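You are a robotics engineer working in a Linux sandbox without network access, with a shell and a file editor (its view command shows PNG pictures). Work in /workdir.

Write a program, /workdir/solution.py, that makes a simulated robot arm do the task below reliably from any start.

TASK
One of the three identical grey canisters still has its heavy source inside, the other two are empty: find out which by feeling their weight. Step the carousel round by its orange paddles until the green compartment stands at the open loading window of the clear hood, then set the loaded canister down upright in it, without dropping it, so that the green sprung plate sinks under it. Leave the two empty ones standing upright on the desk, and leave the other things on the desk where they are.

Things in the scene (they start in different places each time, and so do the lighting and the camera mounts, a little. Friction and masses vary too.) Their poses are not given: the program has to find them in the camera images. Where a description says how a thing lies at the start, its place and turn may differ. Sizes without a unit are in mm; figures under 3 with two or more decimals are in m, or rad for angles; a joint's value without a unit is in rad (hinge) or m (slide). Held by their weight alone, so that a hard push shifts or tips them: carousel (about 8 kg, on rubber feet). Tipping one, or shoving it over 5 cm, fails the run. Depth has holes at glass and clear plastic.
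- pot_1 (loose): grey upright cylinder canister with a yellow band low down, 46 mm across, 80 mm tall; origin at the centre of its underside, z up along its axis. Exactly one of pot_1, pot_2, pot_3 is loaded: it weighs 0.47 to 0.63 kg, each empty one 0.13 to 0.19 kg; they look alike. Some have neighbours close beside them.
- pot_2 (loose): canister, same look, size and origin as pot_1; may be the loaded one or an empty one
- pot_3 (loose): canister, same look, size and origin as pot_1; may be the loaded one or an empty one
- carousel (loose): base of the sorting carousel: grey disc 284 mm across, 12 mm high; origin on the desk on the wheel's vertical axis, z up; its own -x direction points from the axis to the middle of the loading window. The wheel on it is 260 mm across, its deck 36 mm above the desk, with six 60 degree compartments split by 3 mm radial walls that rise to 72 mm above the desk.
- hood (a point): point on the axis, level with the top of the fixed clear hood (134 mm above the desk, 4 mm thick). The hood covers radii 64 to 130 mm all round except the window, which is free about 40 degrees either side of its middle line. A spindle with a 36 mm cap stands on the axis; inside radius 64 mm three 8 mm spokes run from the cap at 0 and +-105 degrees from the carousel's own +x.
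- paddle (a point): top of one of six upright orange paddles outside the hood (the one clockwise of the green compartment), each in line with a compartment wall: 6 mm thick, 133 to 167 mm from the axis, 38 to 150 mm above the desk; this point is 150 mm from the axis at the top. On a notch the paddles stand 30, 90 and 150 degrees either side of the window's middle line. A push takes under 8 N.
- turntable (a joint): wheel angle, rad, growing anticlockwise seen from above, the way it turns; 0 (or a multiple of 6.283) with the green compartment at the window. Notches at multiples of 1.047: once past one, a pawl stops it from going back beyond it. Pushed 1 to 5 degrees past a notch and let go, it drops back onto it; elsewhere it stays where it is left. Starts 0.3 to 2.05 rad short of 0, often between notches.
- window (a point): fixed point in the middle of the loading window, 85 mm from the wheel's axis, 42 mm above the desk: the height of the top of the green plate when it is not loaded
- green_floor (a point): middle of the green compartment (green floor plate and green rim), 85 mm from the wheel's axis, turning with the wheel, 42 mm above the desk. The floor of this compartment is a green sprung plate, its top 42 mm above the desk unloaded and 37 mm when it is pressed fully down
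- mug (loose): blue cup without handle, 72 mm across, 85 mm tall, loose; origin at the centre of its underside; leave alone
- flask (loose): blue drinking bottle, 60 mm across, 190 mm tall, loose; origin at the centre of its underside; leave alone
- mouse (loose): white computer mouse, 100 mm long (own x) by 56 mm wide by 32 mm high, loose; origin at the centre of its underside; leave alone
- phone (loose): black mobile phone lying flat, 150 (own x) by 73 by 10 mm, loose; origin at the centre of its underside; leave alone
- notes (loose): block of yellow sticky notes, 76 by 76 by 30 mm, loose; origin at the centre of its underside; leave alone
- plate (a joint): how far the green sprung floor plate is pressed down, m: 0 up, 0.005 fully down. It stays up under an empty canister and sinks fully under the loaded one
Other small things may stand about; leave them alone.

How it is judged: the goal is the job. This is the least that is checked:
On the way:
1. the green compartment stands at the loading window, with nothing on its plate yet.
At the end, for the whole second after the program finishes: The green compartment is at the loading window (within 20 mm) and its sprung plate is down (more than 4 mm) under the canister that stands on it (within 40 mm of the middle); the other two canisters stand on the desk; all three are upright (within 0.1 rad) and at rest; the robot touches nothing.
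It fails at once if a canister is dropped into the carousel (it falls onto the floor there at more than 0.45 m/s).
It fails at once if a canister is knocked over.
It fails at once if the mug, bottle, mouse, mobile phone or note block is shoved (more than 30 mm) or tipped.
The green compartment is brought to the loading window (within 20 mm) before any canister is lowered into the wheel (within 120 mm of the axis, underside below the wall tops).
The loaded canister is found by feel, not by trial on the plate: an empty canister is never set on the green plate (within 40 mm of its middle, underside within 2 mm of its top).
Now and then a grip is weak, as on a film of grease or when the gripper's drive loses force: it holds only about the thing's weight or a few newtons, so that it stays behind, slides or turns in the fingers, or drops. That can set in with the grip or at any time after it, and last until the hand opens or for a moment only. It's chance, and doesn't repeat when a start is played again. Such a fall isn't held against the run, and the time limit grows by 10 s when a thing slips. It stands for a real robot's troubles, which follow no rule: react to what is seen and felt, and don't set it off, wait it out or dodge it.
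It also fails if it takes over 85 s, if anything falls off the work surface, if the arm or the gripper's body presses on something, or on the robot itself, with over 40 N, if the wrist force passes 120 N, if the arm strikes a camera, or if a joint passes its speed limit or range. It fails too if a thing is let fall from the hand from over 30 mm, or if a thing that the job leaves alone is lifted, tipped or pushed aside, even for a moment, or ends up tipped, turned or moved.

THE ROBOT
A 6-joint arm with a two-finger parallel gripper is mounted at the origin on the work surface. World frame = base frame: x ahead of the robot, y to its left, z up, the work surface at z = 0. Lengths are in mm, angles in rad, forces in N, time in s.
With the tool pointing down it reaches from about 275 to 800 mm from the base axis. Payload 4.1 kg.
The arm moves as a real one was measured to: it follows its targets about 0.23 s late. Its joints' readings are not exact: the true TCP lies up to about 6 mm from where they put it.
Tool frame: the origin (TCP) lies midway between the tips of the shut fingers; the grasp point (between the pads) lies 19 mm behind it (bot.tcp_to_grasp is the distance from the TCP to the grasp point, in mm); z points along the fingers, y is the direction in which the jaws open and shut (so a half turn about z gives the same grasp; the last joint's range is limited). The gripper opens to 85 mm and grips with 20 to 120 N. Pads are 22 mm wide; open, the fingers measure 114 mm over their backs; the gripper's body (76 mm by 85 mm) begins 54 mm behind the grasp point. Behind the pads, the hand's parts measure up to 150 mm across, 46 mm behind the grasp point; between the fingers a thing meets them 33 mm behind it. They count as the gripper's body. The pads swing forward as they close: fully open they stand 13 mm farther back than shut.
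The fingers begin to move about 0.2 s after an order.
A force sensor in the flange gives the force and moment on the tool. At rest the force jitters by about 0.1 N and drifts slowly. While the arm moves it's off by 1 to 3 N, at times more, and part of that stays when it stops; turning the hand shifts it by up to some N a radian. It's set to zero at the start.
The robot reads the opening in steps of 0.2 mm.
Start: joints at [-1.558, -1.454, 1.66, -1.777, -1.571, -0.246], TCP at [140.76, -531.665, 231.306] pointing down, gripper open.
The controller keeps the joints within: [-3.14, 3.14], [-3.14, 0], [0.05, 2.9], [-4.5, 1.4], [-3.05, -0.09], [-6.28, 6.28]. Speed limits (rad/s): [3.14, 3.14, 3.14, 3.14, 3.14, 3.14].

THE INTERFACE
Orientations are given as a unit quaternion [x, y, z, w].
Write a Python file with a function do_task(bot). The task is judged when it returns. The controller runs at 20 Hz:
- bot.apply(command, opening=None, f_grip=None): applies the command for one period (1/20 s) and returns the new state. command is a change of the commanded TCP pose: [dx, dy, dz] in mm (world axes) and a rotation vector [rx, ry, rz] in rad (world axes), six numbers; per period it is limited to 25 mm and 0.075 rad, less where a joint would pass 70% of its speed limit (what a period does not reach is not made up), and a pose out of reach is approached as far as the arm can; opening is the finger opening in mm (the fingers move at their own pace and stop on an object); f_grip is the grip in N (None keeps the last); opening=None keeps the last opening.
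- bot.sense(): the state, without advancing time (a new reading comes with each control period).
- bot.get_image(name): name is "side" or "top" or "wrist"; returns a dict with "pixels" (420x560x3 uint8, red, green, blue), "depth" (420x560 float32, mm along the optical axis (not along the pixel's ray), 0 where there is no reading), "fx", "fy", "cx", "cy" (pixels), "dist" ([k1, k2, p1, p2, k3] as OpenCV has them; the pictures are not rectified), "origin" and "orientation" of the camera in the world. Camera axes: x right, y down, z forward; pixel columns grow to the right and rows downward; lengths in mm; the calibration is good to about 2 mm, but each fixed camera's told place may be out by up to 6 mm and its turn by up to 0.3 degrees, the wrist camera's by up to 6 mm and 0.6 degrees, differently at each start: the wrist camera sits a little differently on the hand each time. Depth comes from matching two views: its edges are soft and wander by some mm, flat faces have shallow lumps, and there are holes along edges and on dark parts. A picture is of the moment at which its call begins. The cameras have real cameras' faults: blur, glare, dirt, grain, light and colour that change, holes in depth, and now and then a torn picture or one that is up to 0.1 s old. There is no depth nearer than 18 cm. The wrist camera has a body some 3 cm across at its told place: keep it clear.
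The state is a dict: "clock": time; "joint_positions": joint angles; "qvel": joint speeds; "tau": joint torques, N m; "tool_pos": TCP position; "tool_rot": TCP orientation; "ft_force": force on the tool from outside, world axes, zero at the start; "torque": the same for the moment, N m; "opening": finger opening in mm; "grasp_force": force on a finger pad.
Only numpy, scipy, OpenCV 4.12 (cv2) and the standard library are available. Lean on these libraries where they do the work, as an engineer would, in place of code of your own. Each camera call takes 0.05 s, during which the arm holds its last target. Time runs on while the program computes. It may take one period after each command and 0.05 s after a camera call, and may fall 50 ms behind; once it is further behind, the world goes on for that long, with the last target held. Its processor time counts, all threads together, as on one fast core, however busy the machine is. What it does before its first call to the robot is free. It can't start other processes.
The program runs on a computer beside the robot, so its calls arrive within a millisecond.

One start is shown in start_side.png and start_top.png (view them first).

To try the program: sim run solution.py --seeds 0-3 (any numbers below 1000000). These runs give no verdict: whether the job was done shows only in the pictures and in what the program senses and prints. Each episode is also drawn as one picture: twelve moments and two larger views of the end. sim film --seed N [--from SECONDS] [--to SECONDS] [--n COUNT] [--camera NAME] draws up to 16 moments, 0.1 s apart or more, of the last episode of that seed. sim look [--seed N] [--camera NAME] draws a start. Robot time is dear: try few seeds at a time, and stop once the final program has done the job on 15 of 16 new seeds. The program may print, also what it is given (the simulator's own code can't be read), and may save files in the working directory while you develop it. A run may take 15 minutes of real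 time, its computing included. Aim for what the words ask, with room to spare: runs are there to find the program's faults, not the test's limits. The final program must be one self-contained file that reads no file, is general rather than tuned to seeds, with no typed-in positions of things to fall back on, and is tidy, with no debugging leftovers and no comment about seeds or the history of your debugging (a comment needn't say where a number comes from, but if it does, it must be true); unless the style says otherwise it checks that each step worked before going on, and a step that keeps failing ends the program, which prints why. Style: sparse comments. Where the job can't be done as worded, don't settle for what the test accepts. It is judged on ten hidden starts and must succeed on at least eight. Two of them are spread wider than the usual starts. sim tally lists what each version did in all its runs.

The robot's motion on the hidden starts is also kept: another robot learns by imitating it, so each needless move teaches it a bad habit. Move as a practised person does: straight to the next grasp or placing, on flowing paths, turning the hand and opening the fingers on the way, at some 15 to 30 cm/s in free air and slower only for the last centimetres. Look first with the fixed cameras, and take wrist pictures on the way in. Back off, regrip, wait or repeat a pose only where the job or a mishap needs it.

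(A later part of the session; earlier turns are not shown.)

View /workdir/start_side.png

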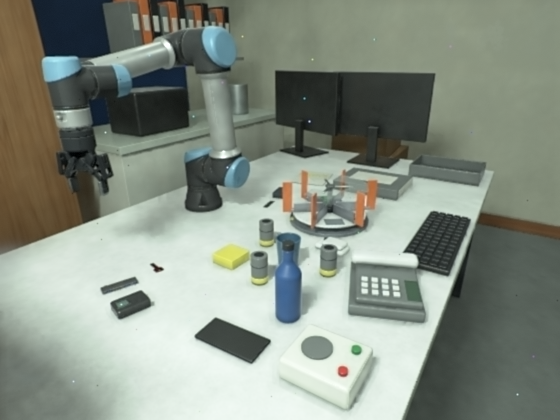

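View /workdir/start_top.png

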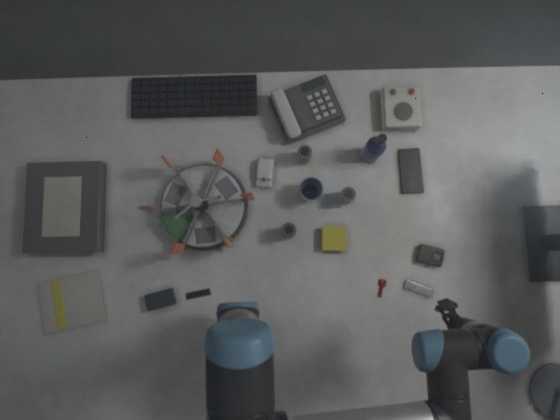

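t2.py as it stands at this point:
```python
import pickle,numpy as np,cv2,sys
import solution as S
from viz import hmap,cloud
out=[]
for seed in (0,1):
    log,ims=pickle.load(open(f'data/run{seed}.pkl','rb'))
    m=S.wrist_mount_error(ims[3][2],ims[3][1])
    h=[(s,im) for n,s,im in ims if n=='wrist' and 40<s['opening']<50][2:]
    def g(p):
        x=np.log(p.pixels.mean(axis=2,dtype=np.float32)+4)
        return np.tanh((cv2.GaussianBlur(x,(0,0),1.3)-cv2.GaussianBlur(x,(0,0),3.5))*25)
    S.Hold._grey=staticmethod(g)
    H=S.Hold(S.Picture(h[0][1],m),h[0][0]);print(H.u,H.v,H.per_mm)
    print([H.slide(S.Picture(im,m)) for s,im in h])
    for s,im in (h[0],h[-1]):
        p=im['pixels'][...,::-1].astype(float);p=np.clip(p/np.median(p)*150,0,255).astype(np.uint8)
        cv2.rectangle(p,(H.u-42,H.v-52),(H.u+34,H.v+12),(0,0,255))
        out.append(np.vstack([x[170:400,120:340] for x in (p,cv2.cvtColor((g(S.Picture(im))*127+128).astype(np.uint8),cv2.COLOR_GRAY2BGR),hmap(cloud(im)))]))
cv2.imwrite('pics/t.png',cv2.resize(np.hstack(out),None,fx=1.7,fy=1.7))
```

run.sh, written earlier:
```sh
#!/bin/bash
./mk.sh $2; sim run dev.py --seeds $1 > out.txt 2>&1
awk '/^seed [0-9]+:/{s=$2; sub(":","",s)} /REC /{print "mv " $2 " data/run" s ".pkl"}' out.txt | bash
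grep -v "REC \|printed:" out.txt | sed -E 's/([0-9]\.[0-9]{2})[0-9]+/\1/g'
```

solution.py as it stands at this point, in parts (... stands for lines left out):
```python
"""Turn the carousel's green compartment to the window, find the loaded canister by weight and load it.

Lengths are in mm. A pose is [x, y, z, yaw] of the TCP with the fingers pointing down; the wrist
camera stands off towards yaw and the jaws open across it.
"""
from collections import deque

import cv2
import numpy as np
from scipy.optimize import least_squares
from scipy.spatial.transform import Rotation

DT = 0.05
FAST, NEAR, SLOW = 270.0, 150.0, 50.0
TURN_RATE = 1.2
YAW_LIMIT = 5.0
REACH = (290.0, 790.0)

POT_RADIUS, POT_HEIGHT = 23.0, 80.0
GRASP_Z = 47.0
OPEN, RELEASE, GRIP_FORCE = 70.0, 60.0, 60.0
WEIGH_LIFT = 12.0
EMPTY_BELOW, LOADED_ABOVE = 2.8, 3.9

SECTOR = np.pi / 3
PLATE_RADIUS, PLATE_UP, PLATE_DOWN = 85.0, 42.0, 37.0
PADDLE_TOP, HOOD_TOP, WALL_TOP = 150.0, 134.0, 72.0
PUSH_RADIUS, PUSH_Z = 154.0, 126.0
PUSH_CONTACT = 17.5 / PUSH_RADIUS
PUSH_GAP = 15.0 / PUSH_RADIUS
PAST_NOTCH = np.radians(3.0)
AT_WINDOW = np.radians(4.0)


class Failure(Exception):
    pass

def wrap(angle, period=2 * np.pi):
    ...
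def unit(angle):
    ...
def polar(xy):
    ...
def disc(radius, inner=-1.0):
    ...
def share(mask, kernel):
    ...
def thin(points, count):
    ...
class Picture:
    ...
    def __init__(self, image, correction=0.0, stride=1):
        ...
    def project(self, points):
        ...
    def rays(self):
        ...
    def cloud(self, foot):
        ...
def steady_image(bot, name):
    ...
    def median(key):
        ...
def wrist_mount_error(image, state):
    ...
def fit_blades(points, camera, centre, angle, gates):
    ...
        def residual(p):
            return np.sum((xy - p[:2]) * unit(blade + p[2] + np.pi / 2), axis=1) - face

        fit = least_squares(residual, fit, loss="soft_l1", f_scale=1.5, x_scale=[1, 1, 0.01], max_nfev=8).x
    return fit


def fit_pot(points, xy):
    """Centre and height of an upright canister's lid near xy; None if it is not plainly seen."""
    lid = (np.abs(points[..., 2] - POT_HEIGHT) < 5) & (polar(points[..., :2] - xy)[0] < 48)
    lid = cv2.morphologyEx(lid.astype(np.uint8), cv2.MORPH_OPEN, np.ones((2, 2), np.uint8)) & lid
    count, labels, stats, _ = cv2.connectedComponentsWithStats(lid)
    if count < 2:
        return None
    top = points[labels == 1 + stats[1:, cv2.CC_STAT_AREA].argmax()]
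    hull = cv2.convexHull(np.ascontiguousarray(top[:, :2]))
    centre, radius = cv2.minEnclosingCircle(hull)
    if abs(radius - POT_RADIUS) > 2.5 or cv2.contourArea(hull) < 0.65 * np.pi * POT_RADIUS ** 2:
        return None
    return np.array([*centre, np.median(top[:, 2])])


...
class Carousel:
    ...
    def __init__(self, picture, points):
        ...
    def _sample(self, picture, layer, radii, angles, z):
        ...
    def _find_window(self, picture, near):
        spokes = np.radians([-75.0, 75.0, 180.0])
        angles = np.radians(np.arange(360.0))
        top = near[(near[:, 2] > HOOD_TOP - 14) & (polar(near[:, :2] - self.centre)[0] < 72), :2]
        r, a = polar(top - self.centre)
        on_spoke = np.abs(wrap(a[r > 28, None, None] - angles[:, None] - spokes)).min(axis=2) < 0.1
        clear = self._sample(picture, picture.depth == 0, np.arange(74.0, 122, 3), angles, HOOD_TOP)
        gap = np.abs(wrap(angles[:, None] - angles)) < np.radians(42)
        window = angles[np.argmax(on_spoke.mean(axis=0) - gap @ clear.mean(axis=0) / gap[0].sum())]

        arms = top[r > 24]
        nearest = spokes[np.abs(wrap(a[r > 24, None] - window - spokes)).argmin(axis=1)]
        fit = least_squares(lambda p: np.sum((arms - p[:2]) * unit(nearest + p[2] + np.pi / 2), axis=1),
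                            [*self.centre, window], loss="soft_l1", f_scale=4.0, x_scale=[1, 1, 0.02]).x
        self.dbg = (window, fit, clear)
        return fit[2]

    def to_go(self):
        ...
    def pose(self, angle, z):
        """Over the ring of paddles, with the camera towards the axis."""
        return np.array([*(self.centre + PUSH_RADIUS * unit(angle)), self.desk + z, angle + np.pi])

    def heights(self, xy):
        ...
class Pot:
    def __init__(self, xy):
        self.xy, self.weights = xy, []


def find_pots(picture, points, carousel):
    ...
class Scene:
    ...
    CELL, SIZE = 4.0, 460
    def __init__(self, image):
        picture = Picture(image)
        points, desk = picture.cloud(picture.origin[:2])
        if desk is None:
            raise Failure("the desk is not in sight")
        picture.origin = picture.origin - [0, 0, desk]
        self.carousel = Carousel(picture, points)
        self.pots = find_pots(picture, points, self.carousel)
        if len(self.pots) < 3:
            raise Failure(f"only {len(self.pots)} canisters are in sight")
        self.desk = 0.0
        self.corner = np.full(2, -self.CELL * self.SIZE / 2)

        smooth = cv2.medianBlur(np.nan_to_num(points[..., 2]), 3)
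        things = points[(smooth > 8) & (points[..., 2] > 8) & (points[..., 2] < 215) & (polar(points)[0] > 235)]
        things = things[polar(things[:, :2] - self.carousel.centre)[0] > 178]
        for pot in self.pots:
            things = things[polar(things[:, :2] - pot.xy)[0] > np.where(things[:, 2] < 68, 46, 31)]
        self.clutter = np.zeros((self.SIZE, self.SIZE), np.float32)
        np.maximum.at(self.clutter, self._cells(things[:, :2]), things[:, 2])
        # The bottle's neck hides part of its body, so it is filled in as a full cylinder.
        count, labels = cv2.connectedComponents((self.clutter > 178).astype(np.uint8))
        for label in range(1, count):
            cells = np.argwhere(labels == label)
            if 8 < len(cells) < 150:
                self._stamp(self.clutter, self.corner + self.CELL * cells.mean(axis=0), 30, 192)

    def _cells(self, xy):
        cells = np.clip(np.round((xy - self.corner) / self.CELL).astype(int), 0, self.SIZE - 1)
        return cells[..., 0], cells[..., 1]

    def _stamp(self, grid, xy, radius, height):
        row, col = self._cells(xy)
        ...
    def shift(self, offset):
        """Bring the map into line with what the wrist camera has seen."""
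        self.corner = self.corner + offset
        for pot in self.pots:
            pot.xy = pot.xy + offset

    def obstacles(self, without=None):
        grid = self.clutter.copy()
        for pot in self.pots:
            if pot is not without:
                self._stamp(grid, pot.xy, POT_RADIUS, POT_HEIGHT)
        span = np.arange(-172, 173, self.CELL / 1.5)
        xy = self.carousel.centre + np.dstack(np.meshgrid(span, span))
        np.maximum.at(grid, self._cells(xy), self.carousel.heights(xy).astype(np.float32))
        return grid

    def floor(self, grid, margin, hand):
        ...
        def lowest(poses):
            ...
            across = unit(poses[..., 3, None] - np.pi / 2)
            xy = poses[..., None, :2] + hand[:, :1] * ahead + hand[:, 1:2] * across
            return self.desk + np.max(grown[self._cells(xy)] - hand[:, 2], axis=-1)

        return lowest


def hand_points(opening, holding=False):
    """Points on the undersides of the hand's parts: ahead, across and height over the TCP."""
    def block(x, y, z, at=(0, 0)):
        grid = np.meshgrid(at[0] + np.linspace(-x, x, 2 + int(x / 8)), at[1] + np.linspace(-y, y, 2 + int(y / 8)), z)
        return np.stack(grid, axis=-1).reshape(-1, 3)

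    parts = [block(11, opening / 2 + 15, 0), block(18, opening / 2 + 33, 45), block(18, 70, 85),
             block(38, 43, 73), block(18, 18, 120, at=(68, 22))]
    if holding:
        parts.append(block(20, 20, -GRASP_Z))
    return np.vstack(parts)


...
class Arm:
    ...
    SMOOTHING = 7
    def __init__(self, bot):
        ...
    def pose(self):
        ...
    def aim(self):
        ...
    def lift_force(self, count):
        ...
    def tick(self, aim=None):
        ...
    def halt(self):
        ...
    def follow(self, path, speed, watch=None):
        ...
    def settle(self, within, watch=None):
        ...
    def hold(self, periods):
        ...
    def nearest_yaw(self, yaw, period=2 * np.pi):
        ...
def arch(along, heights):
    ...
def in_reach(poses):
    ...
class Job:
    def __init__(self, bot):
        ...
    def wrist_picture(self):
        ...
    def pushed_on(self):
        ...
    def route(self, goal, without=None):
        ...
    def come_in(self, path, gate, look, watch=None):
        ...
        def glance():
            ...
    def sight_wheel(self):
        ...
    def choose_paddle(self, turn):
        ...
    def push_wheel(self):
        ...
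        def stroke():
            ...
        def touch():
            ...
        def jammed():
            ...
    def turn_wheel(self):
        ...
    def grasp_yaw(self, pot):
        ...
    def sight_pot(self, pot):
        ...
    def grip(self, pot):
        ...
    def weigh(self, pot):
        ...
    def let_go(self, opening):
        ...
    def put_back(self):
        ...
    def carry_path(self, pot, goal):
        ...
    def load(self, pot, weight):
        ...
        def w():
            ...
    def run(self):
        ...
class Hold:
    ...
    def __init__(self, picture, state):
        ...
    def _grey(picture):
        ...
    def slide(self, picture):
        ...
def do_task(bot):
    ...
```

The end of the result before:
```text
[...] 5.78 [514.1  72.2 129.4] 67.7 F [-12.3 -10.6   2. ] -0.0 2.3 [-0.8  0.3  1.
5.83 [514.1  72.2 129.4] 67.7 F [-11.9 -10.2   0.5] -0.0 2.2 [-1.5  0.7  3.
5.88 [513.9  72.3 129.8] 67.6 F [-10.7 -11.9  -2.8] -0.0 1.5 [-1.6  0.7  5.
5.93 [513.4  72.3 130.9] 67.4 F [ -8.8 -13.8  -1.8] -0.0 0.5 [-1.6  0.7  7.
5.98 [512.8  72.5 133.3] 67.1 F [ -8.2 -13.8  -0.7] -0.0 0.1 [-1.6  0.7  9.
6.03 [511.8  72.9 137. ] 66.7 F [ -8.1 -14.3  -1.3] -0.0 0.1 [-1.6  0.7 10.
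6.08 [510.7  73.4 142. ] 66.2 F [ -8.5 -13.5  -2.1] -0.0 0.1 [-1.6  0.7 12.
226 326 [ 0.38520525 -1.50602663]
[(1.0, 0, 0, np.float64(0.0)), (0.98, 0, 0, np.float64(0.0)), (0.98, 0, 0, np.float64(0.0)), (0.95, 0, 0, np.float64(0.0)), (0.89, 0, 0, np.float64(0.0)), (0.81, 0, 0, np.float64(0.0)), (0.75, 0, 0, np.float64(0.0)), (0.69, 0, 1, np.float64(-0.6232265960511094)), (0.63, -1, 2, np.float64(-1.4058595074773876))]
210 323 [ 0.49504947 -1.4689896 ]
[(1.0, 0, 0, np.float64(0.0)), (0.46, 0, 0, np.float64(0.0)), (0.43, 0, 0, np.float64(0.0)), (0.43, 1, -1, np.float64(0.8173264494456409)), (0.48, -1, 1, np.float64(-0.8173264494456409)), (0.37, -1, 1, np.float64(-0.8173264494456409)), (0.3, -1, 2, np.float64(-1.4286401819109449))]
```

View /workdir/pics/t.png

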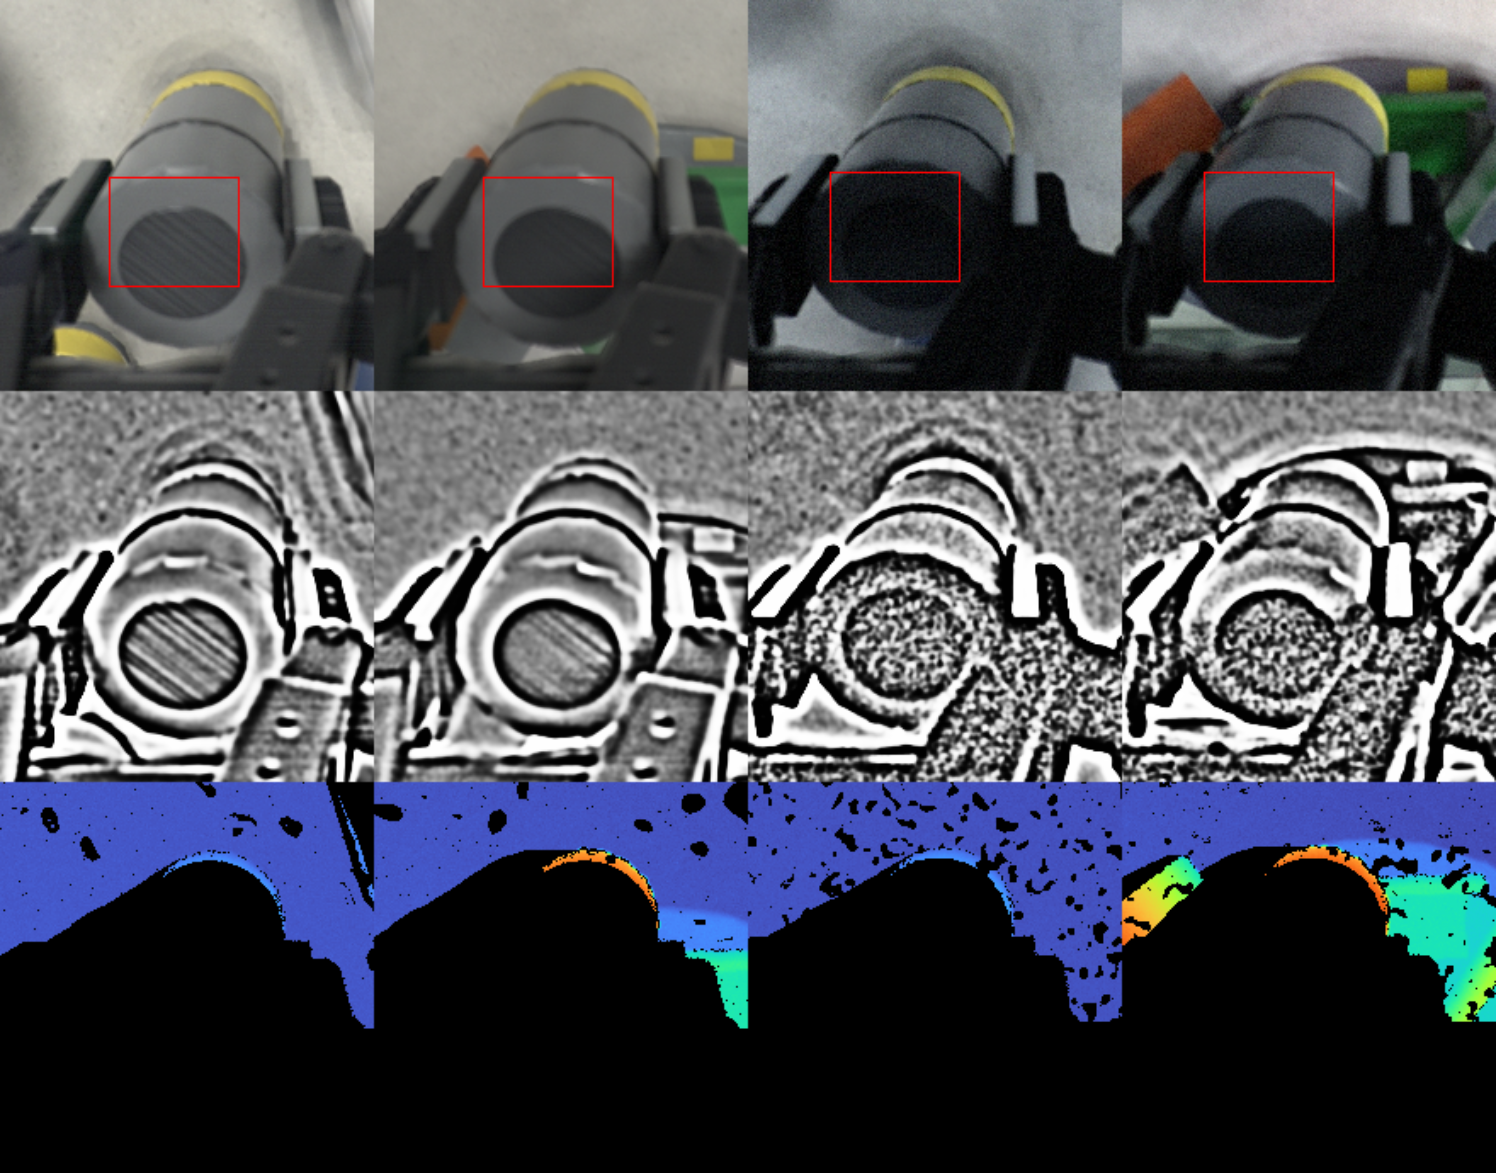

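```bash
cd /workdir; cat > t2.py <<'E'
import pickle,numpy as np,cv2,sys
import solution as S
from scipy.spatial.transform import Rotation as R
np.set_printoptions(precision=1,suppress=True,linewidth=200)
for seed in sys.argv[1:]:
    log,ims=pickle.load(open(f'data/run{seed}.pkl','rb'))
    m=S.wrist_mount_error(ims[3][2],ims[3][1]);print(m)
    s0,i0=ims[3][1:];T=R.from_quat(s0['tool_rot']).inv();p0=S.Picture(i0,m)
    o=T.apply(p0.origin-s0['tool_pos']);Rc=T.as_matrix()@p0.rot
    for n,s,im in ims:
      if n=='wrist' and s['opening']<50 and s['clock']>8:
        p=S.Picture(im);p.rot=Rc
        P=(p.rays()*im['depth'][...,None]+o)[im['depth']>0]
        k=P[(np.hypot(P[:,0],P[:,1])<32)&(P[:,2]<min(80,s['tool_pos'][2]-9))]
        print('%.2f %.1f'%(s['clock'],s['tool_pos'][2]),len(k),np.percentile(k[:,2],[5,50,75,90,97]) if len(k) else '', k[:,0].max() if len(k) else '',np.median(k[:,:2],0) if len(k) else '')
E
python3 t2.py 0 1
```

```text
[-2.5 -6.4 -0.1]
9.33 51.8 364 [32.  35.9 38.7 40.8 42.2] 23.800094631826113 [21.   7.9]
10.28 63.1 432 [31.5 36.9 40.5 45.4 52. ] 23.633937863027285 [20.1  9.2]
14.18 52.3 349 [31.3 36.  39.  41.  42.5] 23.692993191396425 [20.9  7.4]
15.23 63.3 403 [31.1 36.9 41.3 47.7 52.7] 23.498580959951113 [20.4  6.8]
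15.68 77.4 425 [31.5 37.2 41.8 55.1 65.1] 23.577079800283144 [19.8  8.1]
16.13 127.2 342 [31.  36.4 39.7 44.9 61.2] 23.583385494863222 [19.9  9.3]
16.58 147.0 370 [32.1 36.7 40.4 49.  67.3] 23.58794024339838 [20.4  7.1]
17.03 148.0 331 [31.3 36.5 40.1 46.2 57.1] 23.413497952138613 [19.9  8.4]
17.48 148.0 383 [31.5 36.3 39.6 44.4 52.6] 23.619602230703066 [20.5  7. ]
17.93 148.3 313 [31.3 36.5 39.9 47.9 54.5] 23.473407772695253 [19.9  9.5]
18.38 149.4 333 [31.7 36.5 39.6 46.1 54.8] 23.54812624803705 [20.4  7.9]
[ 3.5 -5.4 -0.9]
10.44 52.2 382 [30.3 35.8 39.  40.8 42.6] 23.510099737624316 [21.1  8.1]
11.39 63.6 406 [30.9 37.  40.6 45.6 52.3] 23.37979349372783 [20.  10.6]
15.94 53.3 377 [29.5 35.9 39.1 41.5 43.3] 23.4396003174583 [21.   7.5]
16.99 64.2 416 [29.8 36.6 40.2 44.4 51.9] 23.432474462966113 [19.6 11.8]
17.44 75.5 481 [29.1 37.1 41.7 55.6 64.8] 23.266340582350878 [19. 11.]
17.89 108.5 452 [29.3 36.5 40.4 46.5 62.2] 23.59298929450908 [19.5 10.7]
18.34 140.1 401 [29.7 36.5 40.1 45.1 58. ] 23.346796362380175 [20.2  8.6]
18.79 156.4 454 [29.1 36.3 40.  45.1 57.9] 23.654955236891894 [19.9  9.2]
19.24 153.5 427 [29.5 36.  39.9 45.2 55.3] 23.316671698073534 [19.9  9.5]
```

```bash
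cd /workdir; python3 - <<'E'
s=open('solution.py').read()
s=s[:s.index("def hand_points(")]
s=s.replace("""Lengths are in mm. A pose is [x, y, z, yaw] of the TCP with the fingers pointing down; the wrist
camera stands off towards yaw and the jaws open across it.""","""Lengths are in mm. A pose is [x, y, z, yaw, pitch] of the TCP. At zero pitch the fingers point down;
the wrist camera stands off towards yaw, the jaws open across it, and pitch leans the hand towards it.""")
s=s.replace("""EMPTY_BELOW, LOADED_ABOVE = 2.8, 3.9
""","""LOADED_ABOVE, HEAVIER_BY = 4.1, 1.5
SLIP = 6.0
""")
s=s.replace("PAST_NOTCH = np.radians(3.0)","PAST_NOTCH = np.radians(2.3)")
s=s.replace("FAST, NEAR, SLOW = 270.0, 150.0, 50.0","FAST, NEAR, SLOW = 270.0, 160.0, 45.0")
s=s.replace('''def disc(''','''def at(xy, z, yaw, pitch=0.0):
    return np.array([*xy, z, yaw, pitch], float)


def raised(pose, height):
    return pose + [0, 0, height, 0, 0]


def disc(''')
s=s.replace("def fit_pot(points, xy):","def fit_pot(points, xy, base):").replace("points[..., 2] - POT_HEIGHT) < 5)","points[..., 2] - base - POT_HEIGHT) < 6)")
s=s.replace("return np.array([*(self.centre + PUSH_RADIUS * unit(angle)), self.desk + z, angle + np.pi])","return at(self.centre + PUSH_RADIUS * unit(angle), self.desk + z, angle + np.pi)")
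s=s.replace("self.xy, self.weights = xy, []","self.xy, self.base = xy, 0.0\n        self.weight, self.loaded = None, False")
s=s.replace("self._stamp(grid, pot.xy, POT_RADIUS, POT_HEIGHT)","self._stamp(grid, pot.xy, POT_RADIUS, pot.base + POT_HEIGHT)")
s=s.replace("        self.dbg = (window, fit, clear)\n","")
s=s.rstrip()+'''

    def free_spots(self, without, xy, room):
        """Places on bare desk with room all round, the nearest first."""
        bare = cv2.morphologyEx((self.obstacles(without) > 0).astype(np.uint8), cv2.MORPH_CLOSE, disc(1)) == 0
        distance = self.CELL * cv2.distanceTransform((bare & self.on_desk).astype(np.uint8), cv2.DIST_L2, 5)
        spots = self.corner + 3 * self.CELL * np.argwhere(distance[::3, ::3] > room)
        spots = spots[in_reach(spots[:, None])]
        return spots[np.argsort(polar(spots - xy)[0])]

    def find_stray(self, picture, points, pot):
        """A fallen canister's centre, the height it rests at and, if it lies, the direction of its lid."""
        h, xy = np.nan_to_num(points[..., 2]), np.nan_to_num(points[..., :2])
        known = cv2.dilate(self.obstacles(pot), disc(3))[self._cells(xy)]
        new = (h > known + 20) & (h < 125) & self.on_desk[self._cells(xy)] & (polar(xy)[0] > 250)
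        count, labels, stats, _ = cv2.connectedComponentsWithStats(
            cv2.morphologyEx(new.astype(np.uint8), cv2.MORPH_OPEN, disc(1)))
        for label in 1 + np.argsort(-stats[1:, cv2.CC_STAT_AREA])[:4]:
            blob = points[labels == label]
            top = np.percentile(blob[:, 2], 80)
            lying = top < 68
            outline = np.ascontiguousarray(blob[blob[:, 2] > top - (14 if lying else 8), :2])
            centre, sides, turn = cv2.minAreaRect(outline)
            if not lying and 34 < min(sides) and max(sides) < 58:
                return np.array(centre), top - POT_HEIGHT if top > POT_HEIGHT + 6 else 0.0, None
            if lying and 22 < min(sides) < 56 and 66 < max(sides) < 94:
                axis = np.radians(turn) + (sides[1] > sides[0]) * np.pi / 2
                colour = np.log(picture.pixels[::picture.stride, ::picture.stride][labels == label] + 4.0)
                along = (blob[:, :2] - centre) @ unit(axis)
                yellow = colour[:, :2].mean(axis=1) - colour[:, 2]
                band_ahead = yellow[along > 12].mean() > yellow[along < -12].mean()
                return np.array(centre), max(0.0, top - 2 * POT_RADIUS), axis + band_ahead * np.pi
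        return None


def hand_points(opening, holding=False, pitch=0.0):
    """Points on the undersides of the hand's parts: ahead, across and height over the TCP."""
    def block(x, y, z, middle=(0, 0)):
        grid = np.meshgrid(middle[0] + np.linspace(-x, x, 2 + int(x / 8)),
                           middle[1] + np.linspace(-y, y, 2 + int(y / 8)), z)
        return np.stack(grid, axis=-1).reshape(-1, 3)

    parts = [block(11, opening / 2 + 15, 0), block(18, opening / 2 + 33, 45), block(18, 70, 85),
             block(38, 43, 73), block(18, 18, 120, (68, 22))]
    if holding:
        parts.append(block(20, 20, -GRASP_Z))
    if pitch:
        parts += [block(40, 43, [110, 150, 190]), block(18, 18, 160, (68, 22)), block(60, 70, [240, 290, 340])]
    return Rotation.from_euler("y", pitch).apply(np.vstack(parts))


# ---------------------------------------------------------------- motion

def orientation(pose):
    return Rotation.from_euler("ZYX", [pose[3], pose[4], np.pi])


class Arm:
    """Streams poses through a moving average, so that one move flows into the next."""
    SMOOTHING = 7

    def __init__(self, bot):
        self.bot, self.state = bot, bot.sense()
        self.sent = np.zeros(5)
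        self.sent = self.pose
        self.queue = deque([self.sent] * self.SMOOTHING, maxlen=self.SMOOTHING)
        self.history = deque([self.state], maxlen=40)
        self.opening = None

    @property
    def pose(self):
        yaw, pitch, _ = Rotation.from_quat(self.state["tool_rot"]).as_euler("ZYX")
        return np.array([*self.state["tool_pos"], self.sent[3] + wrap(yaw - self.sent[3]), pitch])

    @property
    def aim(self):
        return self.queue[-1]

    def upward_forces(self, count):
        return np.array([state["ft_force"][2] for state in self.history][-count:])

    def tick(self, aim=None):
        self.queue.append(self.aim if aim is None else np.array(aim, float))
        step = np.mean(self.queue, axis=0) - self.sent
        step /= max(1, np.linalg.norm(step[:3]) / 24, np.linalg.norm(step[3:]) / 0.07)
        turn = (orientation(self.sent + step) * orientation(self.sent).inv()).as_rotvec()
        self.sent = self.sent + step
        self.state = self.bot.apply([*step[:3], *turn], opening=self.opening, f_grip=GRIP_FORCE)
        self.history.append(self.state)

    def hold(self, periods):
        for _ in range(periods):
            self.tick()

    def halt(self, press=0.0):
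        self.queue.extend([raised(self.pose, -press)] * self.SMOOTHING)
        self.tick()

    def follow(self, path, speed, watch=None):
        """Feed in a path at one speed, or at a speed for each leg; returns True if watch() cut it short."""
        path = np.vstack([self.aim, path])
        legs = np.diff(path, axis=0)
        times = np.maximum(np.linalg.norm(legs[:, :3], axis=1) / speed, np.linalg.norm(legs[:, 3:], axis=1) / TURN_RATE)
        times = np.r_[0, np.cumsum(times + 1e-6)]
        for t in np.linspace(0, times[-1], 1 + max(1, round(times[-1] / DT)))[1:]:
            self.tick([np.interp(t, times, column) for column in path.T])
            if watch and watch():
                return True
        return False

    def settle(self, within, watch=None):
        """Let the arm catch up with its aim; returns True if watch() cut that short."""
        for _ in range(25):
            if np.linalg.norm((self.pose - self.aim)[:3]) < within:
                break
            self.tick()
            if watch and watch():
                return True
        return False

    def bumped(self):
        forces = self.upward_forces(12)
        return forces[-1] - np.median(forces) > 7

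    def descend(self, path, within):
        """Go down a path that should be free; on meeting something, rise off it and return False."""
        if self.follow(path, NEAR, self.bumped) or self.settle(within, self.bumped):
            self.halt()
            self.follow([raised(self.aim, 60)], NEAR)
            return False
        return True

    def touch_down(self, seat, give):
        """Lower a held thing to its seat, where touch within `give` is expected; returns how far short it stopped."""
        hanging = np.median(self.upward_forces(6))

        def early():
            return self.upward_forces(1)[0] - hanging > 2.5 and self.pose[2] > seat[2] + give

        for _ in range(4):
            if not (self.follow([seat], SLOW, early) or self.settle(1.2, early)):
                break
            self.halt(press=0.5)
            self.hold(5)
            if self.upward_forces(2).mean() - hanging > 2:
                break
        return self.pose[2] - seat[2]

    def close(self):
        """Close the fingers; returns whether they hold a canister firmly, and the empty hand's force reading."""
        self.opening, tare = 0.0, self.upward_forces(3).mean()
        for _ in range(20):
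            self.tick()
            now, before = self.state["opening"], self.history[-2]["opening"]
            if now > 2 * POT_RADIUS + 8:
                tare = self.upward_forces(4).mean()
            elif abs(now - before) < 0.5:
                break
        return self.holds(), tare

    def holds(self):
        return abs(self.state["opening"] - 2 * POT_RADIUS) < 5 and self.state["grasp_force"] > GRIP_FORCE / 3

    def let_go(self, opening):
        self.opening = opening
        for _ in range(25):
            self.tick()
            if self.state["opening"] > 2 * POT_RADIUS + 5:
                return
        raise Failure("the fingers do not open")

    def nearest_yaw(self, yaw, period=2 * np.pi):
        yaw = self.aim[3] + wrap(yaw - self.aim[3], period)
        return yaw - np.sign(yaw) * period * (np.abs(yaw) > YAW_LIMIT)


def arch(along, heights):
    """The lowest heights that clear the given ones without a dip between them."""
    hull = []
    for point in zip(along, heights):
        while len(hull) > 1:
            (s0, z0), (s1, z1) = hull[-2:]
            if (z1 - z0) * (point[0] - s0) > (point[1] - z0) * (s1 - s0):
                break
            hull.pop()
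        hull.append(point)
    return np.interp(along, *np.transpose(hull))


def in_reach(poses):
    r = polar(poses)[0]
    return np.all((r > REACH[0]) & (r < REACH[1]), axis=-1)


# ---------------------------------------------------------------- the job

class Job:
    def __init__(self, bot):
        self.bot = bot
        self.scene = Scene(steady_image(bot, "top"))
        self.wheel = self.scene.carousel
        image = steady_image(bot, "wrist")
        self.arm = Arm(bot)
        self.home = self.arm.aim
        self.mount = wrist_mount_error(image, self.arm.state)
        picture = Picture(image, self.mount, 2)
        self.scene.desk = self.wheel.desk = picture.cloud(self.home[:2])[1] or 0.0
        tool = orientation(self.home).as_matrix()
        self.camera_in_tool = tool.T @ picture.rot, tool.T @ (picture.origin - self.home[:3])
        self.gripped_foot = None
        print("mount", self.mount, self.scene.desk, "togo", self.wheel.to_go(), np.degrees(self.wheel.window), self.wheel.centre)  # DBG

    def wrist_picture(self):
        return Picture(self.bot.get_image("wrist"), self.mount, 2)

    def route(self, goal, held=None):
        """A straight way to a pose, arching over whatever stands in between."""
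        done = np.linspace(0, 1, 33)
        path = self.arm.aim + done[:, None] * (goal - self.arm.aim)
        r, a = polar(path)
        path[:, :2] = np.maximum(r, min(REACH[0], r[0], r[-1]))[:, None] * unit(a)
        hand = hand_points(46, True) if held else hand_points(85)
        heights = self.scene.floor(self.scene.obstacles(held), 16 if held else 28, hand)(path) + 32
        heights[[0, -1]] = np.maximum(heights[[0, -1]], path[[0, -1], 2])
        path[:, 2] = arch(done, heights)
        return path

    def come_in(self, path, gate, look):
        """Travel, then sink to the gate height, until look() has had a usable wrist picture."""
        arm, seen = self.arm, False

        def glance():
            nonlocal seen
            seen = seen or look()
            return seen

        arm.follow(path, FAST, lambda: glance() and False)
        if not seen:
            arm.follow([raised(arm.aim, gate - arm.aim[2])], NEAR, glance)
        for _ in range(12):
            if not seen:
                arm.tick()
                glance()
        return seen

    # The wheel

    def sight_wheel(self):
        picture, wheel = self.wrist_picture(), self.wheel
        points, desk = picture.cloud(self.arm.pose[:2])
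        fit = fit_blades(points[points[..., 2] > 55], picture.origin, wheel.centre, wheel.green + SECTOR / 2, (24, 8))
        print("sight wheel", self.arm.state["clock"], None if fit is None else (fit[:2] - wheel.centre, np.degrees(fit[2] - SECTOR / 2 - wheel.green), np.degrees(fit[2] - SECTOR / 2 - wheel.window)), desk)  # DBG
        if fit is None or np.linalg.norm(fit[:2] - wheel.centre) > 25:
            return False
        self.scene.shift(fit[:2] - wheel.centre)
        wheel.centre, wheel.green, wheel.desk = fit[:2], fit[2] - SECTOR / 2, desk
        return True

    def choose_paddle(self, turn):
        """The paddle, as its angle from the green compartment, that makes for the shortest trip."""
        wheel, arm, way = self.wheel, self.arm, np.sign(turn)
        floor = self.scene.floor(self.scene.clutter, 20, hand_points(0))
        costs = {}
        for paddle in SECTOR * (np.arange(6) + 0.5):
            middle = wheel.green + paddle + turn / 2 + np.pi
            paddle += arm.nearest_yaw(middle) - middle
            first = wheel.green + paddle - way * PUSH_CONTACT
            arc = np.array([wheel.pose(a, PUSH_Z) for a in np.linspace(first - way * PUSH_GAP, first + turn, 15)])
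            if in_reach(arc) and np.all(floor(arc) < arc[:, 2] - 15):
                trip = arc[0] - arm.aim
                costs[paddle] = (max(np.linalg.norm(trip[:2]) / FAST, abs(trip[3]) / TURN_RATE)
                                 + min(np.linalg.norm(arc[-1, :2] - pot.xy) for pot in self.scene.pots) / FAST)
        if not costs:
            raise Failure("no paddle can be reached")
        return min(costs, key=costs.get)

    def push_wheel(self):
        """One stroke to just past the notch: onwards, or backwards if the wheel has gone too far."""
        wheel, arm = self.wheel, self.arm

        def stroke():
            return min(wheel.to_go() + PAST_NOTCH, 2.3)

        way, paddle = np.sign(stroke()), self.choose_paddle(stroke())
        hover = wheel.pose(wheel.green + paddle - way * (PUSH_CONTACT + PUSH_GAP), 220)
        arm.opening = 0.0
        if not self.come_in(self.route(hover), wheel.desk + 195,
                            lambda: np.linalg.norm((arm.pose - hover)[:2]) < 50 and self.sight_wheel()):
            raise Failure("the wrist camera cannot make out the wheel")

        first = wheel.green + paddle - way * PUSH_CONTACT
        turned = np.linspace(-way * PUSH_GAP, stroke(), 80)
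        if not arm.descend([wheel.pose(first + turned[0], z) for z in (180, PUSH_Z)], 30):
            return
        # Gently onto the paddle and over each notch, where the pawl would otherwise kick the wheel.
        from_notch = wrap(turned - wheel.to_go(), SECTOR)
        gently = (way * turned < 0.02) | ((from_notch > -0.13) & (from_notch < 0.08))

        def jammed():
            return np.linalg.norm(arm.state["ft_force"] - arm.history[-10]["ft_force"]) > 25

        if arm.follow([wheel.pose(first + a, PUSH_Z) for a in turned], np.where(gently, SLOW, NEAR), jammed):
            arm.halt()
        arm.settle(2.0)
        last = arm.aim[3] - np.pi
        wheel.green += last - first
        arm.follow([wheel.pose(last - way * 0.08, z) for z in (PUSH_Z + 12, 208)], [NEAR, FAST])

    def turn_wheel(self):
        for _ in range(4):
            self.push_wheel()
            for _ in range(20):
                self.arm.tick()
                if self.arm.pose[2] > self.wheel.desk + 172 and self.sight_wheel():
                    break
            else:
                raise Failure("the wrist camera cannot make out the wheel")
            if abs(self.wheel.to_go()) < AT_WINDOW:
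                return
        raise Failure("the green compartment does not come to the window")

    # Gripping and weighing

    def grasp_yaw(self, pot):
        """The yaw with room round the canister that takes the least turning."""
        yaws = self.arm.nearest_yaw(np.radians(np.arange(0, 360, 7.5)))
        poses = np.array([at(pot.xy, 0, yaw) for yaw in yaws])
        grid, hand = self.scene.obstacles(pot), hand_points(OPEN)
        room = sum(4.0 * (self.scene.floor(grid, margin, hand)(poses) < self.scene.desk + pot.base + GRASP_Z - 8)
                   for margin in range(0, 28, 4))
        effort = np.abs(yaws - self.arm.aim[3]) + 0.4 * np.abs(wrap(yaws - self.wheel.window, np.pi))
        best = np.argmax(room - 2.5 * effort)
        print("yaw", np.degrees(yaws[best]), room[best], room.max())  # DBG
        if room[best] == 0:
            raise Failure("there is no room to grip a canister")
        return yaws[best]

    def sight_pot(self, pot):
        pose = self.arm.pose
        offset = pot.xy - pose[:2]
        if np.linalg.norm(offset) > 70 or offset @ unit(pose[3]) < -14 or pose[2] < self.scene.desk + pot.base + 120:
            return False
        points, desk = self.wrist_picture().cloud(pot.xy)
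        lid = fit_pot(points, pot.xy, pot.base)
        print("sight pot", self.arm.state["clock"], offset, pose[2], None if lid is None else lid - [*pot.xy, 0], desk)  # DBG
        if lid is None:
            return False
        self.scene.shift(lid[:2] - pot.xy)
        self.scene.desk = desk
        return True

    def reach_for(self, pot):
        """Bring the open fingers round a canister; the top camera's place for it serves if the wrist sees no lid."""
        arm, scene, yaw = self.arm, self.scene, self.arm.aim[3]
        heights = [GRASP_Z]
        if np.linalg.norm(pot.xy - arm.aim[:2]) > 3 or arm.aim[2] > scene.desk + pot.base + POT_HEIGHT:
            yaw, heights = self.grasp_yaw(pot), [115, GRASP_Z]
            path = self.route(at(pot.xy, scene.desk + pot.base + 155, yaw))
            arm.opening = OPEN
            self.come_in(path, scene.desk + pot.base + 130, lambda: self.sight_pot(pot))
        return arm.descend([at(pot.xy, scene.desk + pot.base + z, yaw) for z in heights], 3.0)

    def foot(self):
        """Median, in tool axes, of the held canister's lowest part: the only part far enough off to give depth."""
        picture = self.wrist_picture()
        picture.rot, origin = self.camera_in_tool
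        depth = picture.depth[::2, ::2]
        points = (picture.rays() * depth[..., None] + origin)[(depth > 0) & (depth < 240)]
        over_desk = self.arm.pose[2] - self.scene.desk
        points = points[(polar(points)[0] < 36) & (points[:, 2] < min(GRASP_Z + 30, over_desk - 4))]
        return np.median(points, axis=0) if len(points) > 25 else None

    def slide(self):
        """How far the canister has moved in the fingers; the median moves by half of a downward slide."""
        foot = self.foot()
        if foot is None or self.gripped_foot is None:
            print("no foot")  # DBG
            return 0.0
        return max(2 * (foot[2] - self.gripped_foot[2]), abs(foot[0] - self.gripped_foot[0]))

    def weigh(self, pot):
        """Grip and lift a canister; returns its weight, or None with the fingers open again if the grip failed."""
        arm = self.arm
        if not self.reach_for(pot):
            return None
        firm, tare = arm.close()
        if not firm:
            print("bad grip", arm.state["clock"], arm.state["opening"], arm.state["grasp_force"])  # DBG
            missed = abs(arm.state["opening"] - 2 * POT_RADIUS) > 5
            arm.let_go(OPEN)
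            if missed:
                arm.follow([raised(arm.aim, 70)], NEAR)
            return None
        self.gripped_foot = self.foot()
        arm.follow([raised(arm.aim, WEIGH_LIFT)], FAST)
        arm.settle(1.2)
        arm.hold(3)
        weight = tare - arm.upward_forces(5).mean()
        slide = self.slide()
        print("weight", arm.state["clock"], weight, slide, arm.state["opening"], arm.state["grasp_force"])  # DBG
        if slide > SLIP or not arm.holds():
            self.put_down(pot)
            return None
        return weight

    def put_down(self, pot):
        """Stand the held canister on its spot; returns whether it still sat in the fingers as gripped."""
        arm = self.arm
        short = arm.touch_down(at(pot.xy, self.scene.desk + pot.base + GRASP_Z, arm.aim[3]), 2.5)
        print("put down", arm.state["clock"], short)  # DBG
        arm.let_go(OPEN)
        return short < 4

    # Loading

    def carry_path(self, pot, goal):
        """The cheapest of a fan of curves that come in by the window, low and over free desk."""
        start, t = self.arm.aim, np.linspace(0, 1, 41)[:, None]
        leads = start[:2] + np.vstack([[0, 0], 160 * unit(np.arange(8) * np.pi / 4)])
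        tails = [goal[:2] + depth * unit(self.wheel.window + skew) for depth in (150, 280, 400) for skew in (-0.25, 0, 0.25)]
        curves = np.array([(1 - t) ** 3 * start[:2] + 3 * t * (1 - t) * ((1 - t) * lead + t * tail) + t ** 3 * goal[:2]
                           for lead in leads for tail in tails])
        along = np.cumsum(np.linalg.norm(np.diff(curves, axis=1, prepend=curves[:, :1]), axis=2), axis=1)
        paths = np.zeros((*along.shape, 5))
        paths[..., :2] = curves
        paths[..., 3] = start[3] + np.minimum(1, 1.25 * along / along[:, -1:]) * (goal[3] - start[3])
        paths[..., 2] = self.scene.floor(self.scene.obstacles(pot), 16, hand_points(46, True))(paths) + 28
        for path, s in zip(paths, along):
            path[:, 2] = arch(s, path[:, 2])
        cost = along[:, -1] + paths[..., 2].max(axis=1) + 3 * paths[..., 2].mean(axis=1) + 1e4 * ~in_reach(paths)
        return paths[np.argmin(cost)]

    def plate(self):
        return self.wheel.centre + (PLATE_RADIUS + 2) * unit(self.wheel.green)

    def dropped(self):
        return self.arm.state["opening"] < 2 * POT_RADIUS - 6

    def load(self, pot):
        """Carry the held canister to the plate; returns False if it has to be picked up again."""
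        arm, wheel = self.arm, self.wheel
        seat = at(self.plate(), wheel.desk + PLATE_DOWN + 1.5 + GRASP_Z, arm.nearest_yaw(wheel.green, np.pi))
        slide, looked = 0.0, arm.state["clock"]

        def slipping():
            nonlocal slide, looked
            if arm.state["clock"] > looked + 0.6:
                slide, looked = self.slide(), arm.state["clock"]
                print("carry", arm.state["clock"], arm.pose, slide, arm.state["opening"], arm.state["grasp_force"])  # DBG
            over_wheel = np.linalg.norm(arm.aim[:2] - seat[:2]) < 110
            return self.dropped() or (not over_wheel and (slide > SLIP or not arm.holds()))

        if arm.follow(self.carry_path(pot, seat), FAST, slipping) and not self.dropped():
            print("SLIPPING", arm.state["clock"])  # DBG
            pot.xy, pot.base = self.scene.free_spots(pot, arm.aim[:2], 55)[0], 0.0
            low = at(pot.xy, self.scene.desk + GRASP_Z + 32, arm.aim[3])
            if not (arm.follow([*self.route(low, pot), low], FAST, self.dropped) or arm.settle(25, self.dropped)):
                self.put_down(pot)
                return False
        if not self.dropped():
            above = raised(seat, 24 + max(0.0, slide))
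            if not (arm.follow([above], NEAR, self.dropped) or arm.settle(30, self.dropped)):
                self.set_on_plate(seat)
                if self.stands_on_plate():
                    return True
        print("DROPPED", arm.state["clock"])  # DBG
        return self.recover(pot)

    def set_on_plate(self, seat):
        arm = self.arm
        hanging = np.median(arm.upward_forces(6))
        short = arm.touch_down(seat, PLATE_UP - PLATE_DOWN + 2)
        for _ in range(4):
            if self.dropped() or arm.upward_forces(2).mean() - hanging > 1.8:
                break
            arm.follow([raised(arm.aim, -2)], SLOW)
            arm.settle(0.6)
        print("on plate", arm.state["clock"], short, arm.pose[2] - seat[2], arm.upward_forces(2).mean() - hanging)  # DBG
        arm.let_go(RELEASE)

    def stands_on_plate(self):
        """Draw the hand up and look for the canister's lid, at the height of the sunken plate."""
        arm = self.arm
        arm.follow([raised(arm.aim, self.wheel.desk + 185 - arm.aim[2]), at(self.plate(), self.wheel.desk + 185, arm.aim[3])], FAST)
        arm.settle(8)
        for _ in range(5):
            lid = fit_pot(self.wrist_picture().cloud(self.plate())[0], self.plate(), PLATE_DOWN + 2)
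            print("placed", arm.state["clock"], None if lid is None else lid - [*self.plate(), 0])  # DBG
            if lid is not None and lid[2] < POT_HEIGHT + (PLATE_UP + PLATE_DOWN) / 2:
                return True
            arm.tick()
        if lid is not None:
            raise Failure("the plate has not sunk under the canister")
        return False

    # After a fall

    def recover(self, pot):
        """Find the fallen canister and stand it up if it lies; returns True if it has landed in its place."""
        arm, scene = self.arm, self.scene
        fell_at = arm.pose
        arm.opening = RELEASE
        if np.linalg.norm(fell_at[:2] - self.plate()) < 50 and self.stands_on_plate():
            return True
        for _ in range(3):
            pot.xy, pot.base, lid_way = self.search(pot, fell_at)
            print("found", arm.state["clock"], pot.xy, pot.base, lid_way)  # DBG
            if lid_way is None or self.stand_up(pot, lid_way):
                return False
            fell_at = arm.pose
        raise Failure("the fallen canister cannot be stood up")

    def search(self, pot, fell_at):
        """Look from above with the wrist camera, else swing aside for the top one, until the canister is seen at rest."""
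        arm, scene = self.arm, self.scene
        above = at(fell_at[:2] - 30 * unit(fell_at[3]), scene.desk + 260, arm.aim[3])
        for goal, camera, tries in ((above, "wrist", 5), (at(self.home[:2], above[2], above[3]), "top", 10)):
            arm.follow([raised(arm.aim, max(0, scene.desk + 170 - arm.aim[2]))], FAST)
            arm.follow(self.route(goal), FAST)
            arm.settle(15)
            before = None
            for _ in range(tries):
                picture = self.wrist_picture() if camera == "wrist" else Picture(steady_image(self.bot, "top"))
                points = picture.cloud(arm.pose[:2])[0]
                if camera == "top":
                    points[..., :2] += scene.offset
                found = scene.find_stray(picture, points, pot)
                print(camera, arm.state["clock"], found)  # DBG
                if found and before and np.linalg.norm(found[0] - before[0]) < 3:
                    return found
                before = found
                arm.hold(4)
        raise Failure("the fallen canister is not to be seen at rest on the desk")

    def stand_up(self, pot, lid_way):
        """Grip a lying canister near its lid with the hand leaning back, and lean it forward by a quarter turn."""
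        arm, scene = self.arm, self.scene
        grid, from_lid, reach = scene.obstacles(pot), 22.0, self.bot.tcp_to_grasp

        def pose(xy, z, yaw, pitch):
            tip = np.array([*xy, scene.desk + z]) + reach * orientation(at(xy, z, yaw, pitch)).apply([0, 0, 1])
            return at(tip[:2], tip[2], yaw, pitch)

        def clear(poses, pitch, margin):
            wrists = poses[:, :2] + 250 * np.sin(pitch) * unit(poses[:, 3])
            return ((scene.floor(grid, margin, hand_points(OPEN, pitch=pitch))(poses) < poses[:, 2] + 1)
                    & in_reach(wrists[:, None]))

        yaw = arm.nearest_yaw(lid_way + np.pi)
        grip_xy = pot.xy + (POT_HEIGHT / 2 - from_lid) * unit(lid_way)
        picks = [pose(grip_xy, pot.base + POT_RADIUS + 4, yaw, pitch) for pitch in np.radians([-35, -45, -25, -55])]
        pick = next((p for p in picks if clear(p[None], p[4], 6)[0]), None)
        if pick is None:
            raise Failure("there is no room to grip the fallen canister")
        pitch = pick[4] + np.pi / 2
        places = np.array([pose(xy, POT_HEIGHT - from_lid, yaw + turn, pitch)
                           for xy in scene.free_spots(pot, pot.xy, 60)[:200:8] for turn in np.arange(-6, 7) * np.pi / 6])
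        places = places[clear(places, pitch, 18) & (np.abs(places[:, 3]) < YAW_LIMIT)]
        if not len(places):
            raise Failure("there is no room to stand the fallen canister up")
        place = places[np.argmin(polar(places - pick)[0] + 100 * np.abs(places[:, 3] - yaw))]

        def high(p, pitch=None):
            return at(p[:2], scene.desk + 250, p[3], p[4] if pitch is None else pitch)

        arm.opening = OPEN
        arm.follow([high(arm.aim), high(pick), raised(pick, 70)], FAST)
        firm = arm.descend([pick], 2.0) and arm.close()[0]
        if firm and not arm.follow([high(pick), high(place), raised(place, 30)], FAST, self.dropped):
            arm.settle(15)
            arm.touch_down(raised(place, -8), -np.inf)
        standing = firm and not self.dropped()
        arm.let_go(OPEN + 10)
        arm.follow([high(arm.aim), high(arm.aim, 0.0)], FAST)
        if standing:
            pot.xy, pot.base = place[:2] + (reach * np.sin(pitch) - 4) * unit(place[3]), 0.0
        return standing

    def run(self):
        if abs(self.wheel.to_go()) > AT_WINDOW:
            self.turn_wheel()
        pots, mishaps = self.scene.pots, 0
        while mishaps < 6:
            unknown = [pot for pot in pots if pot.weight is None]
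            pot = (next((pot for pot in pots if pot.loaded), None)
                   or min(unknown, key=lambda p: np.linalg.norm(p.xy - self.arm.aim[:2]), default=None)
                   or max(pots, key=lambda p: p.weight))
            weight = self.weigh(pot)
            if weight is not None:
                others = [other.weight for other in pots if other is not pot]
                if weight > LOADED_ABOVE or (None not in others and weight > max(others) + HEAVIER_BY):
                    pot.loaded = True
                    if self.load(pot):
                        return
                elif self.put_down(pot):
                    pot.weight, pot.loaded = weight, False
                    if pot in unknown:
                        continue
            mishaps += 1
        raise Failure("no canister could be found loaded and kept hold of")


def do_task(bot):
    try:
        Job(bot).run()
        print("The loaded canister stands on the sunken green plate.")
    except Failure as reason:
        print(f"Stopped: {reason}.")
'''
s=s.replace("""        self.corner = np.full(2, -self.CELL * self.SIZE / 2)
""","""        self.offset = np.zeros(2)
        self.on_desk = np.zeros((self.SIZE, self.SIZE), np.uint8)
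        self.on_desk[self._cells(points[np.abs(points[..., 2]) < 15][:, :2])] = 1
        self.on_desk = cv2.fillConvexPoly(self.on_desk, cv2.convexHull(cv2.findNonZero(
            cv2.morphologyEx(self.on_desk, cv2.MORPH_OPEN, disc(1)))), 1) > 0
""")
s=s.replace("""    def _cells(self, xy):""","""    @property
    def corner(self):
        return self.offset - self.CELL * self.SIZE / 2

    def _cells(self, xy):""")
s=s.replace("self.corner = self.corner + offset","self.offset = self.offset + offset")
open('solution.py','w').write(s)
E
./run.sh 2-5
```

```text
seed 2: ran (26.63 s, 0.08 s of it while the program computed)
  peaks (forces smoothed over 0.04 s; joint_speed as a share of its limit): {'wrist_N': 20.96, 'joint_speed': 0.46}
    mount [-1.3 -6.8 -4.1] 5.61 togo 1.03 175.68 [598.  204.1]
    sight wheel 3.43 (array([-0.3, -3.4]), -0.08, -59.62) 4.92
    sight wheel 7.23 (array([-0.6,  3.6]), -2.08, 0.21) 5.59
    yaw 75.0 28.0 28.0
    sight pot 8.48 [  6.7 -12.2] 153.96 [ 3.   1.8 80.2] 6.35
    weight 10.88 2.53 2.76 44.37 61.26
    put down 11.68 0.78
    yaw 120.00 28.0 28.0
    sight pot 13.28 [ -9.5 -18.3] 149.36 [-0.5 -1.5 80.2] 6.25
    weight 15.68 1.81 1.71 44.37 61.29
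    put down 16.48 0.81
    yaw 119.99 28.0 28.0
    sight pot 17.98 [-51.7  29. ] 150.22 [-3.1  0.6 80.3] 4.59
    weight 20.48 6.25 0.04 44.37 61.76
    carry 21.13 [ 385.7 -155.    85.8    2.2   -0. ] 0.34 44.37 61.75
    carry 21.78 [355.3  -2.  112.4   2.6  -0. ] 0.71 44.37 61.75
    carry 22.43 [381.9 148.9 138.7   2.9  -0. ] 0.34 44.37 61.77
    on plate 24.13 0.82 0.82 4.05
    placed 25.28 [ -1.4   0.9 117.3]
    The loaded canister stands on the sunken green plate.
seed 3: ran (34.48 s, 0.07 s of it while the program computed)
  peaks (forces smoothed over 0.04 s; joint_speed as a share of its limit): {'wrist_N': 27.53, 'joint_speed': 0.43}
    mount [-0.5 -2.9  1.3] 4.84 togo 1.89 188.54 [568. 158.]
    sight wheel 3.57 (array([0.4, 3.2]), 0.05, -108.54) 4.14
    sight wheel 7.47 (array([1.1, 0.1]), 5.85, -47.69) 4.14
    sight wheel 7.57 (array([-0.8,  0.4]), 0.17, -47.51) 4.17
    sight wheel 11.12 (array([-1.4,  0.8]), -2.51, -0.21) 4.86
    yaw 90.00 28.0 28.0
    sight pot 12.32 [ 0.7 -9.6] 149.16 [ 4.5 -0.9 80.2] 5.15
    weight 14.72 2.28 2.55 44.6 61.22
    put down 15.52 0.84
    yaw 90.00 28.0 28.0
    sight pot 16.62 [-66.8   4.9] 133.37 [-0.  -0.8 80.2] 4.66
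    weight 19.07 2.36 0.59 44.37 61.19
    put down 19.87 0.91
    yaw 90.00 28.0 28.0
    sight pot 21.57 [  6.8 -11.7] 146.56 [-1.3 -0.1 80.2] 5.42
    weight 24.07 6.32 2.50 44.37 61.84
    carry 24.72 [ 557.3 -317.3  118.6    1.5   -0. ] 0.57 44.37 61.86
    carry 25.37 [ 479.5 -205.   160.5    1.1   -0. ] 77.43 44.37 61.80
    SLIPPING 25.37
    put down 27.22 0.75
    weight 28.92 6.12 2.80 44.37 61.82
    carry 29.57 [385.3 -73.2  90.7   0.7   0. ] 3.00 44.37 61.80
    carry 30.22 [353.3  66.2 129.2   0.3   0. ] 1.51 44.37 61.78
    on plate 31.97 0.90 0.90 1.96
    placed 33.12 [ -1.9  -1.5 117.3]
    The loaded canister stands on the sunken green plate.
seed 4: ran (25.43 s, 0.08 s of it while the program computed)
  peaks (forces smoothed over 0.04 s; joint_speed as a share of its limit): {'wrist_N': 25.11, 'joint_speed': 0.51}
    mount [-0.5 -0.4 -5.7] 3.80 togo 1.02 191.27 [607.3 156.9]
    sight wheel 3.18 None 3.18
    sight wheel 3.28 (array([ 2.3, -1.4]), 0.31, -58.67) 3.27
    sight wheel 5.98 (array([ 1.3, -0.3]), 5.60, -46.26) 3.54
    sight wheel 6.08 (array([-0.5,  0.2]), 0.16, -46.09) 3.49
    sight wheel 9.63 (array([-2.5,  0.5]), -1.03, 1.26) 4.32
    yaw 89.99 28.0 28.0
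    sight pot 10.53 [-13.3 -12.7] 159.71 [ 6.6 -1.4 80.5] 3.92
    weight 12.98 2.26 1.99 44.37 61.43
    put down 13.78 0.88
    yaw 89.99 28.0 28.0
    sight pot 14.83 [-64.4   8.9] 128.34 [-1.9  0.5 80.5] 3.34
    weight 17.28 2.57 12.06 44.6 32.55
    put down 17.78 11.27
    weight 19.93 5.90 2.35 44.37 61.74
    carry 20.58 [426.3 -40.5  91.5   1.4  -0. ] 1.47 44.37 61.72
    carry 21.23 [431.7  69.9 137.6   0.7   0. ] 0.84 44.37 61.72
    on plate 22.93 0.85 0.85 3.55
    placed 24.08 [ -2.1  -0.9 117.8]
    The loaded canister stands on the sunken green plate.
seed 5: ran (19.37 s, 0.07 s of it while the program computed)
  peaks (forces smoothed over 0.04 s; joint_speed as a share of its limit): {'wrist_N': 27.96, 'joint_speed': 0.5}
    mount [-2.2  2.2 -2.5] 6.13 togo 1.03 194.56 [558.9 221.9]
    sight wheel 3.32 None 5.23
    sight wheel 3.42 (array([ 2.5, -2.8]), -0.16, -59.49) 5.23
    sight wheel 7.17 (array([-0.8,  1.9]), -1.99, 0.30) 5.94
    yaw 97.5 28.0 28.0
    sight pot 8.37 [ -0.5 -13.8] 154.46 [ 1.2  3.2 80. ] 5.80
    weight 10.77 2.36 10.44 45.04 17.15
    put down 11.27 11.26
    weight 13.42 6.57 3.32 44.37 61.96
    carry 14.07 [540.5 -95.4  88.3   1.5  -0. ] 1.41 44.37 61.93
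    carry 14.67 [438.2   1.  117.3   1.    0. ] 4.39 44.37 61.88
    carry 15.32 [395.9 135.1 145.9   0.4   0. ] 1.15 44.37 61.87
    on plate 16.87 0.85 0.85 4.19
    placed 18.02 [ -2.4  -2.4 116.9]
    The loaded canister stands on the sunken green plate.
seed 2 drawn, picture: /workdir/pics/film_15_2.png
seed 3 drawn, picture: /workdir/pics/film_15_3.png
seed 4 drawn, picture: /workdir/pics/film_15_4.png
seed 5 drawn, picture: /workdir/pics/film_15_5.png
4 run
```

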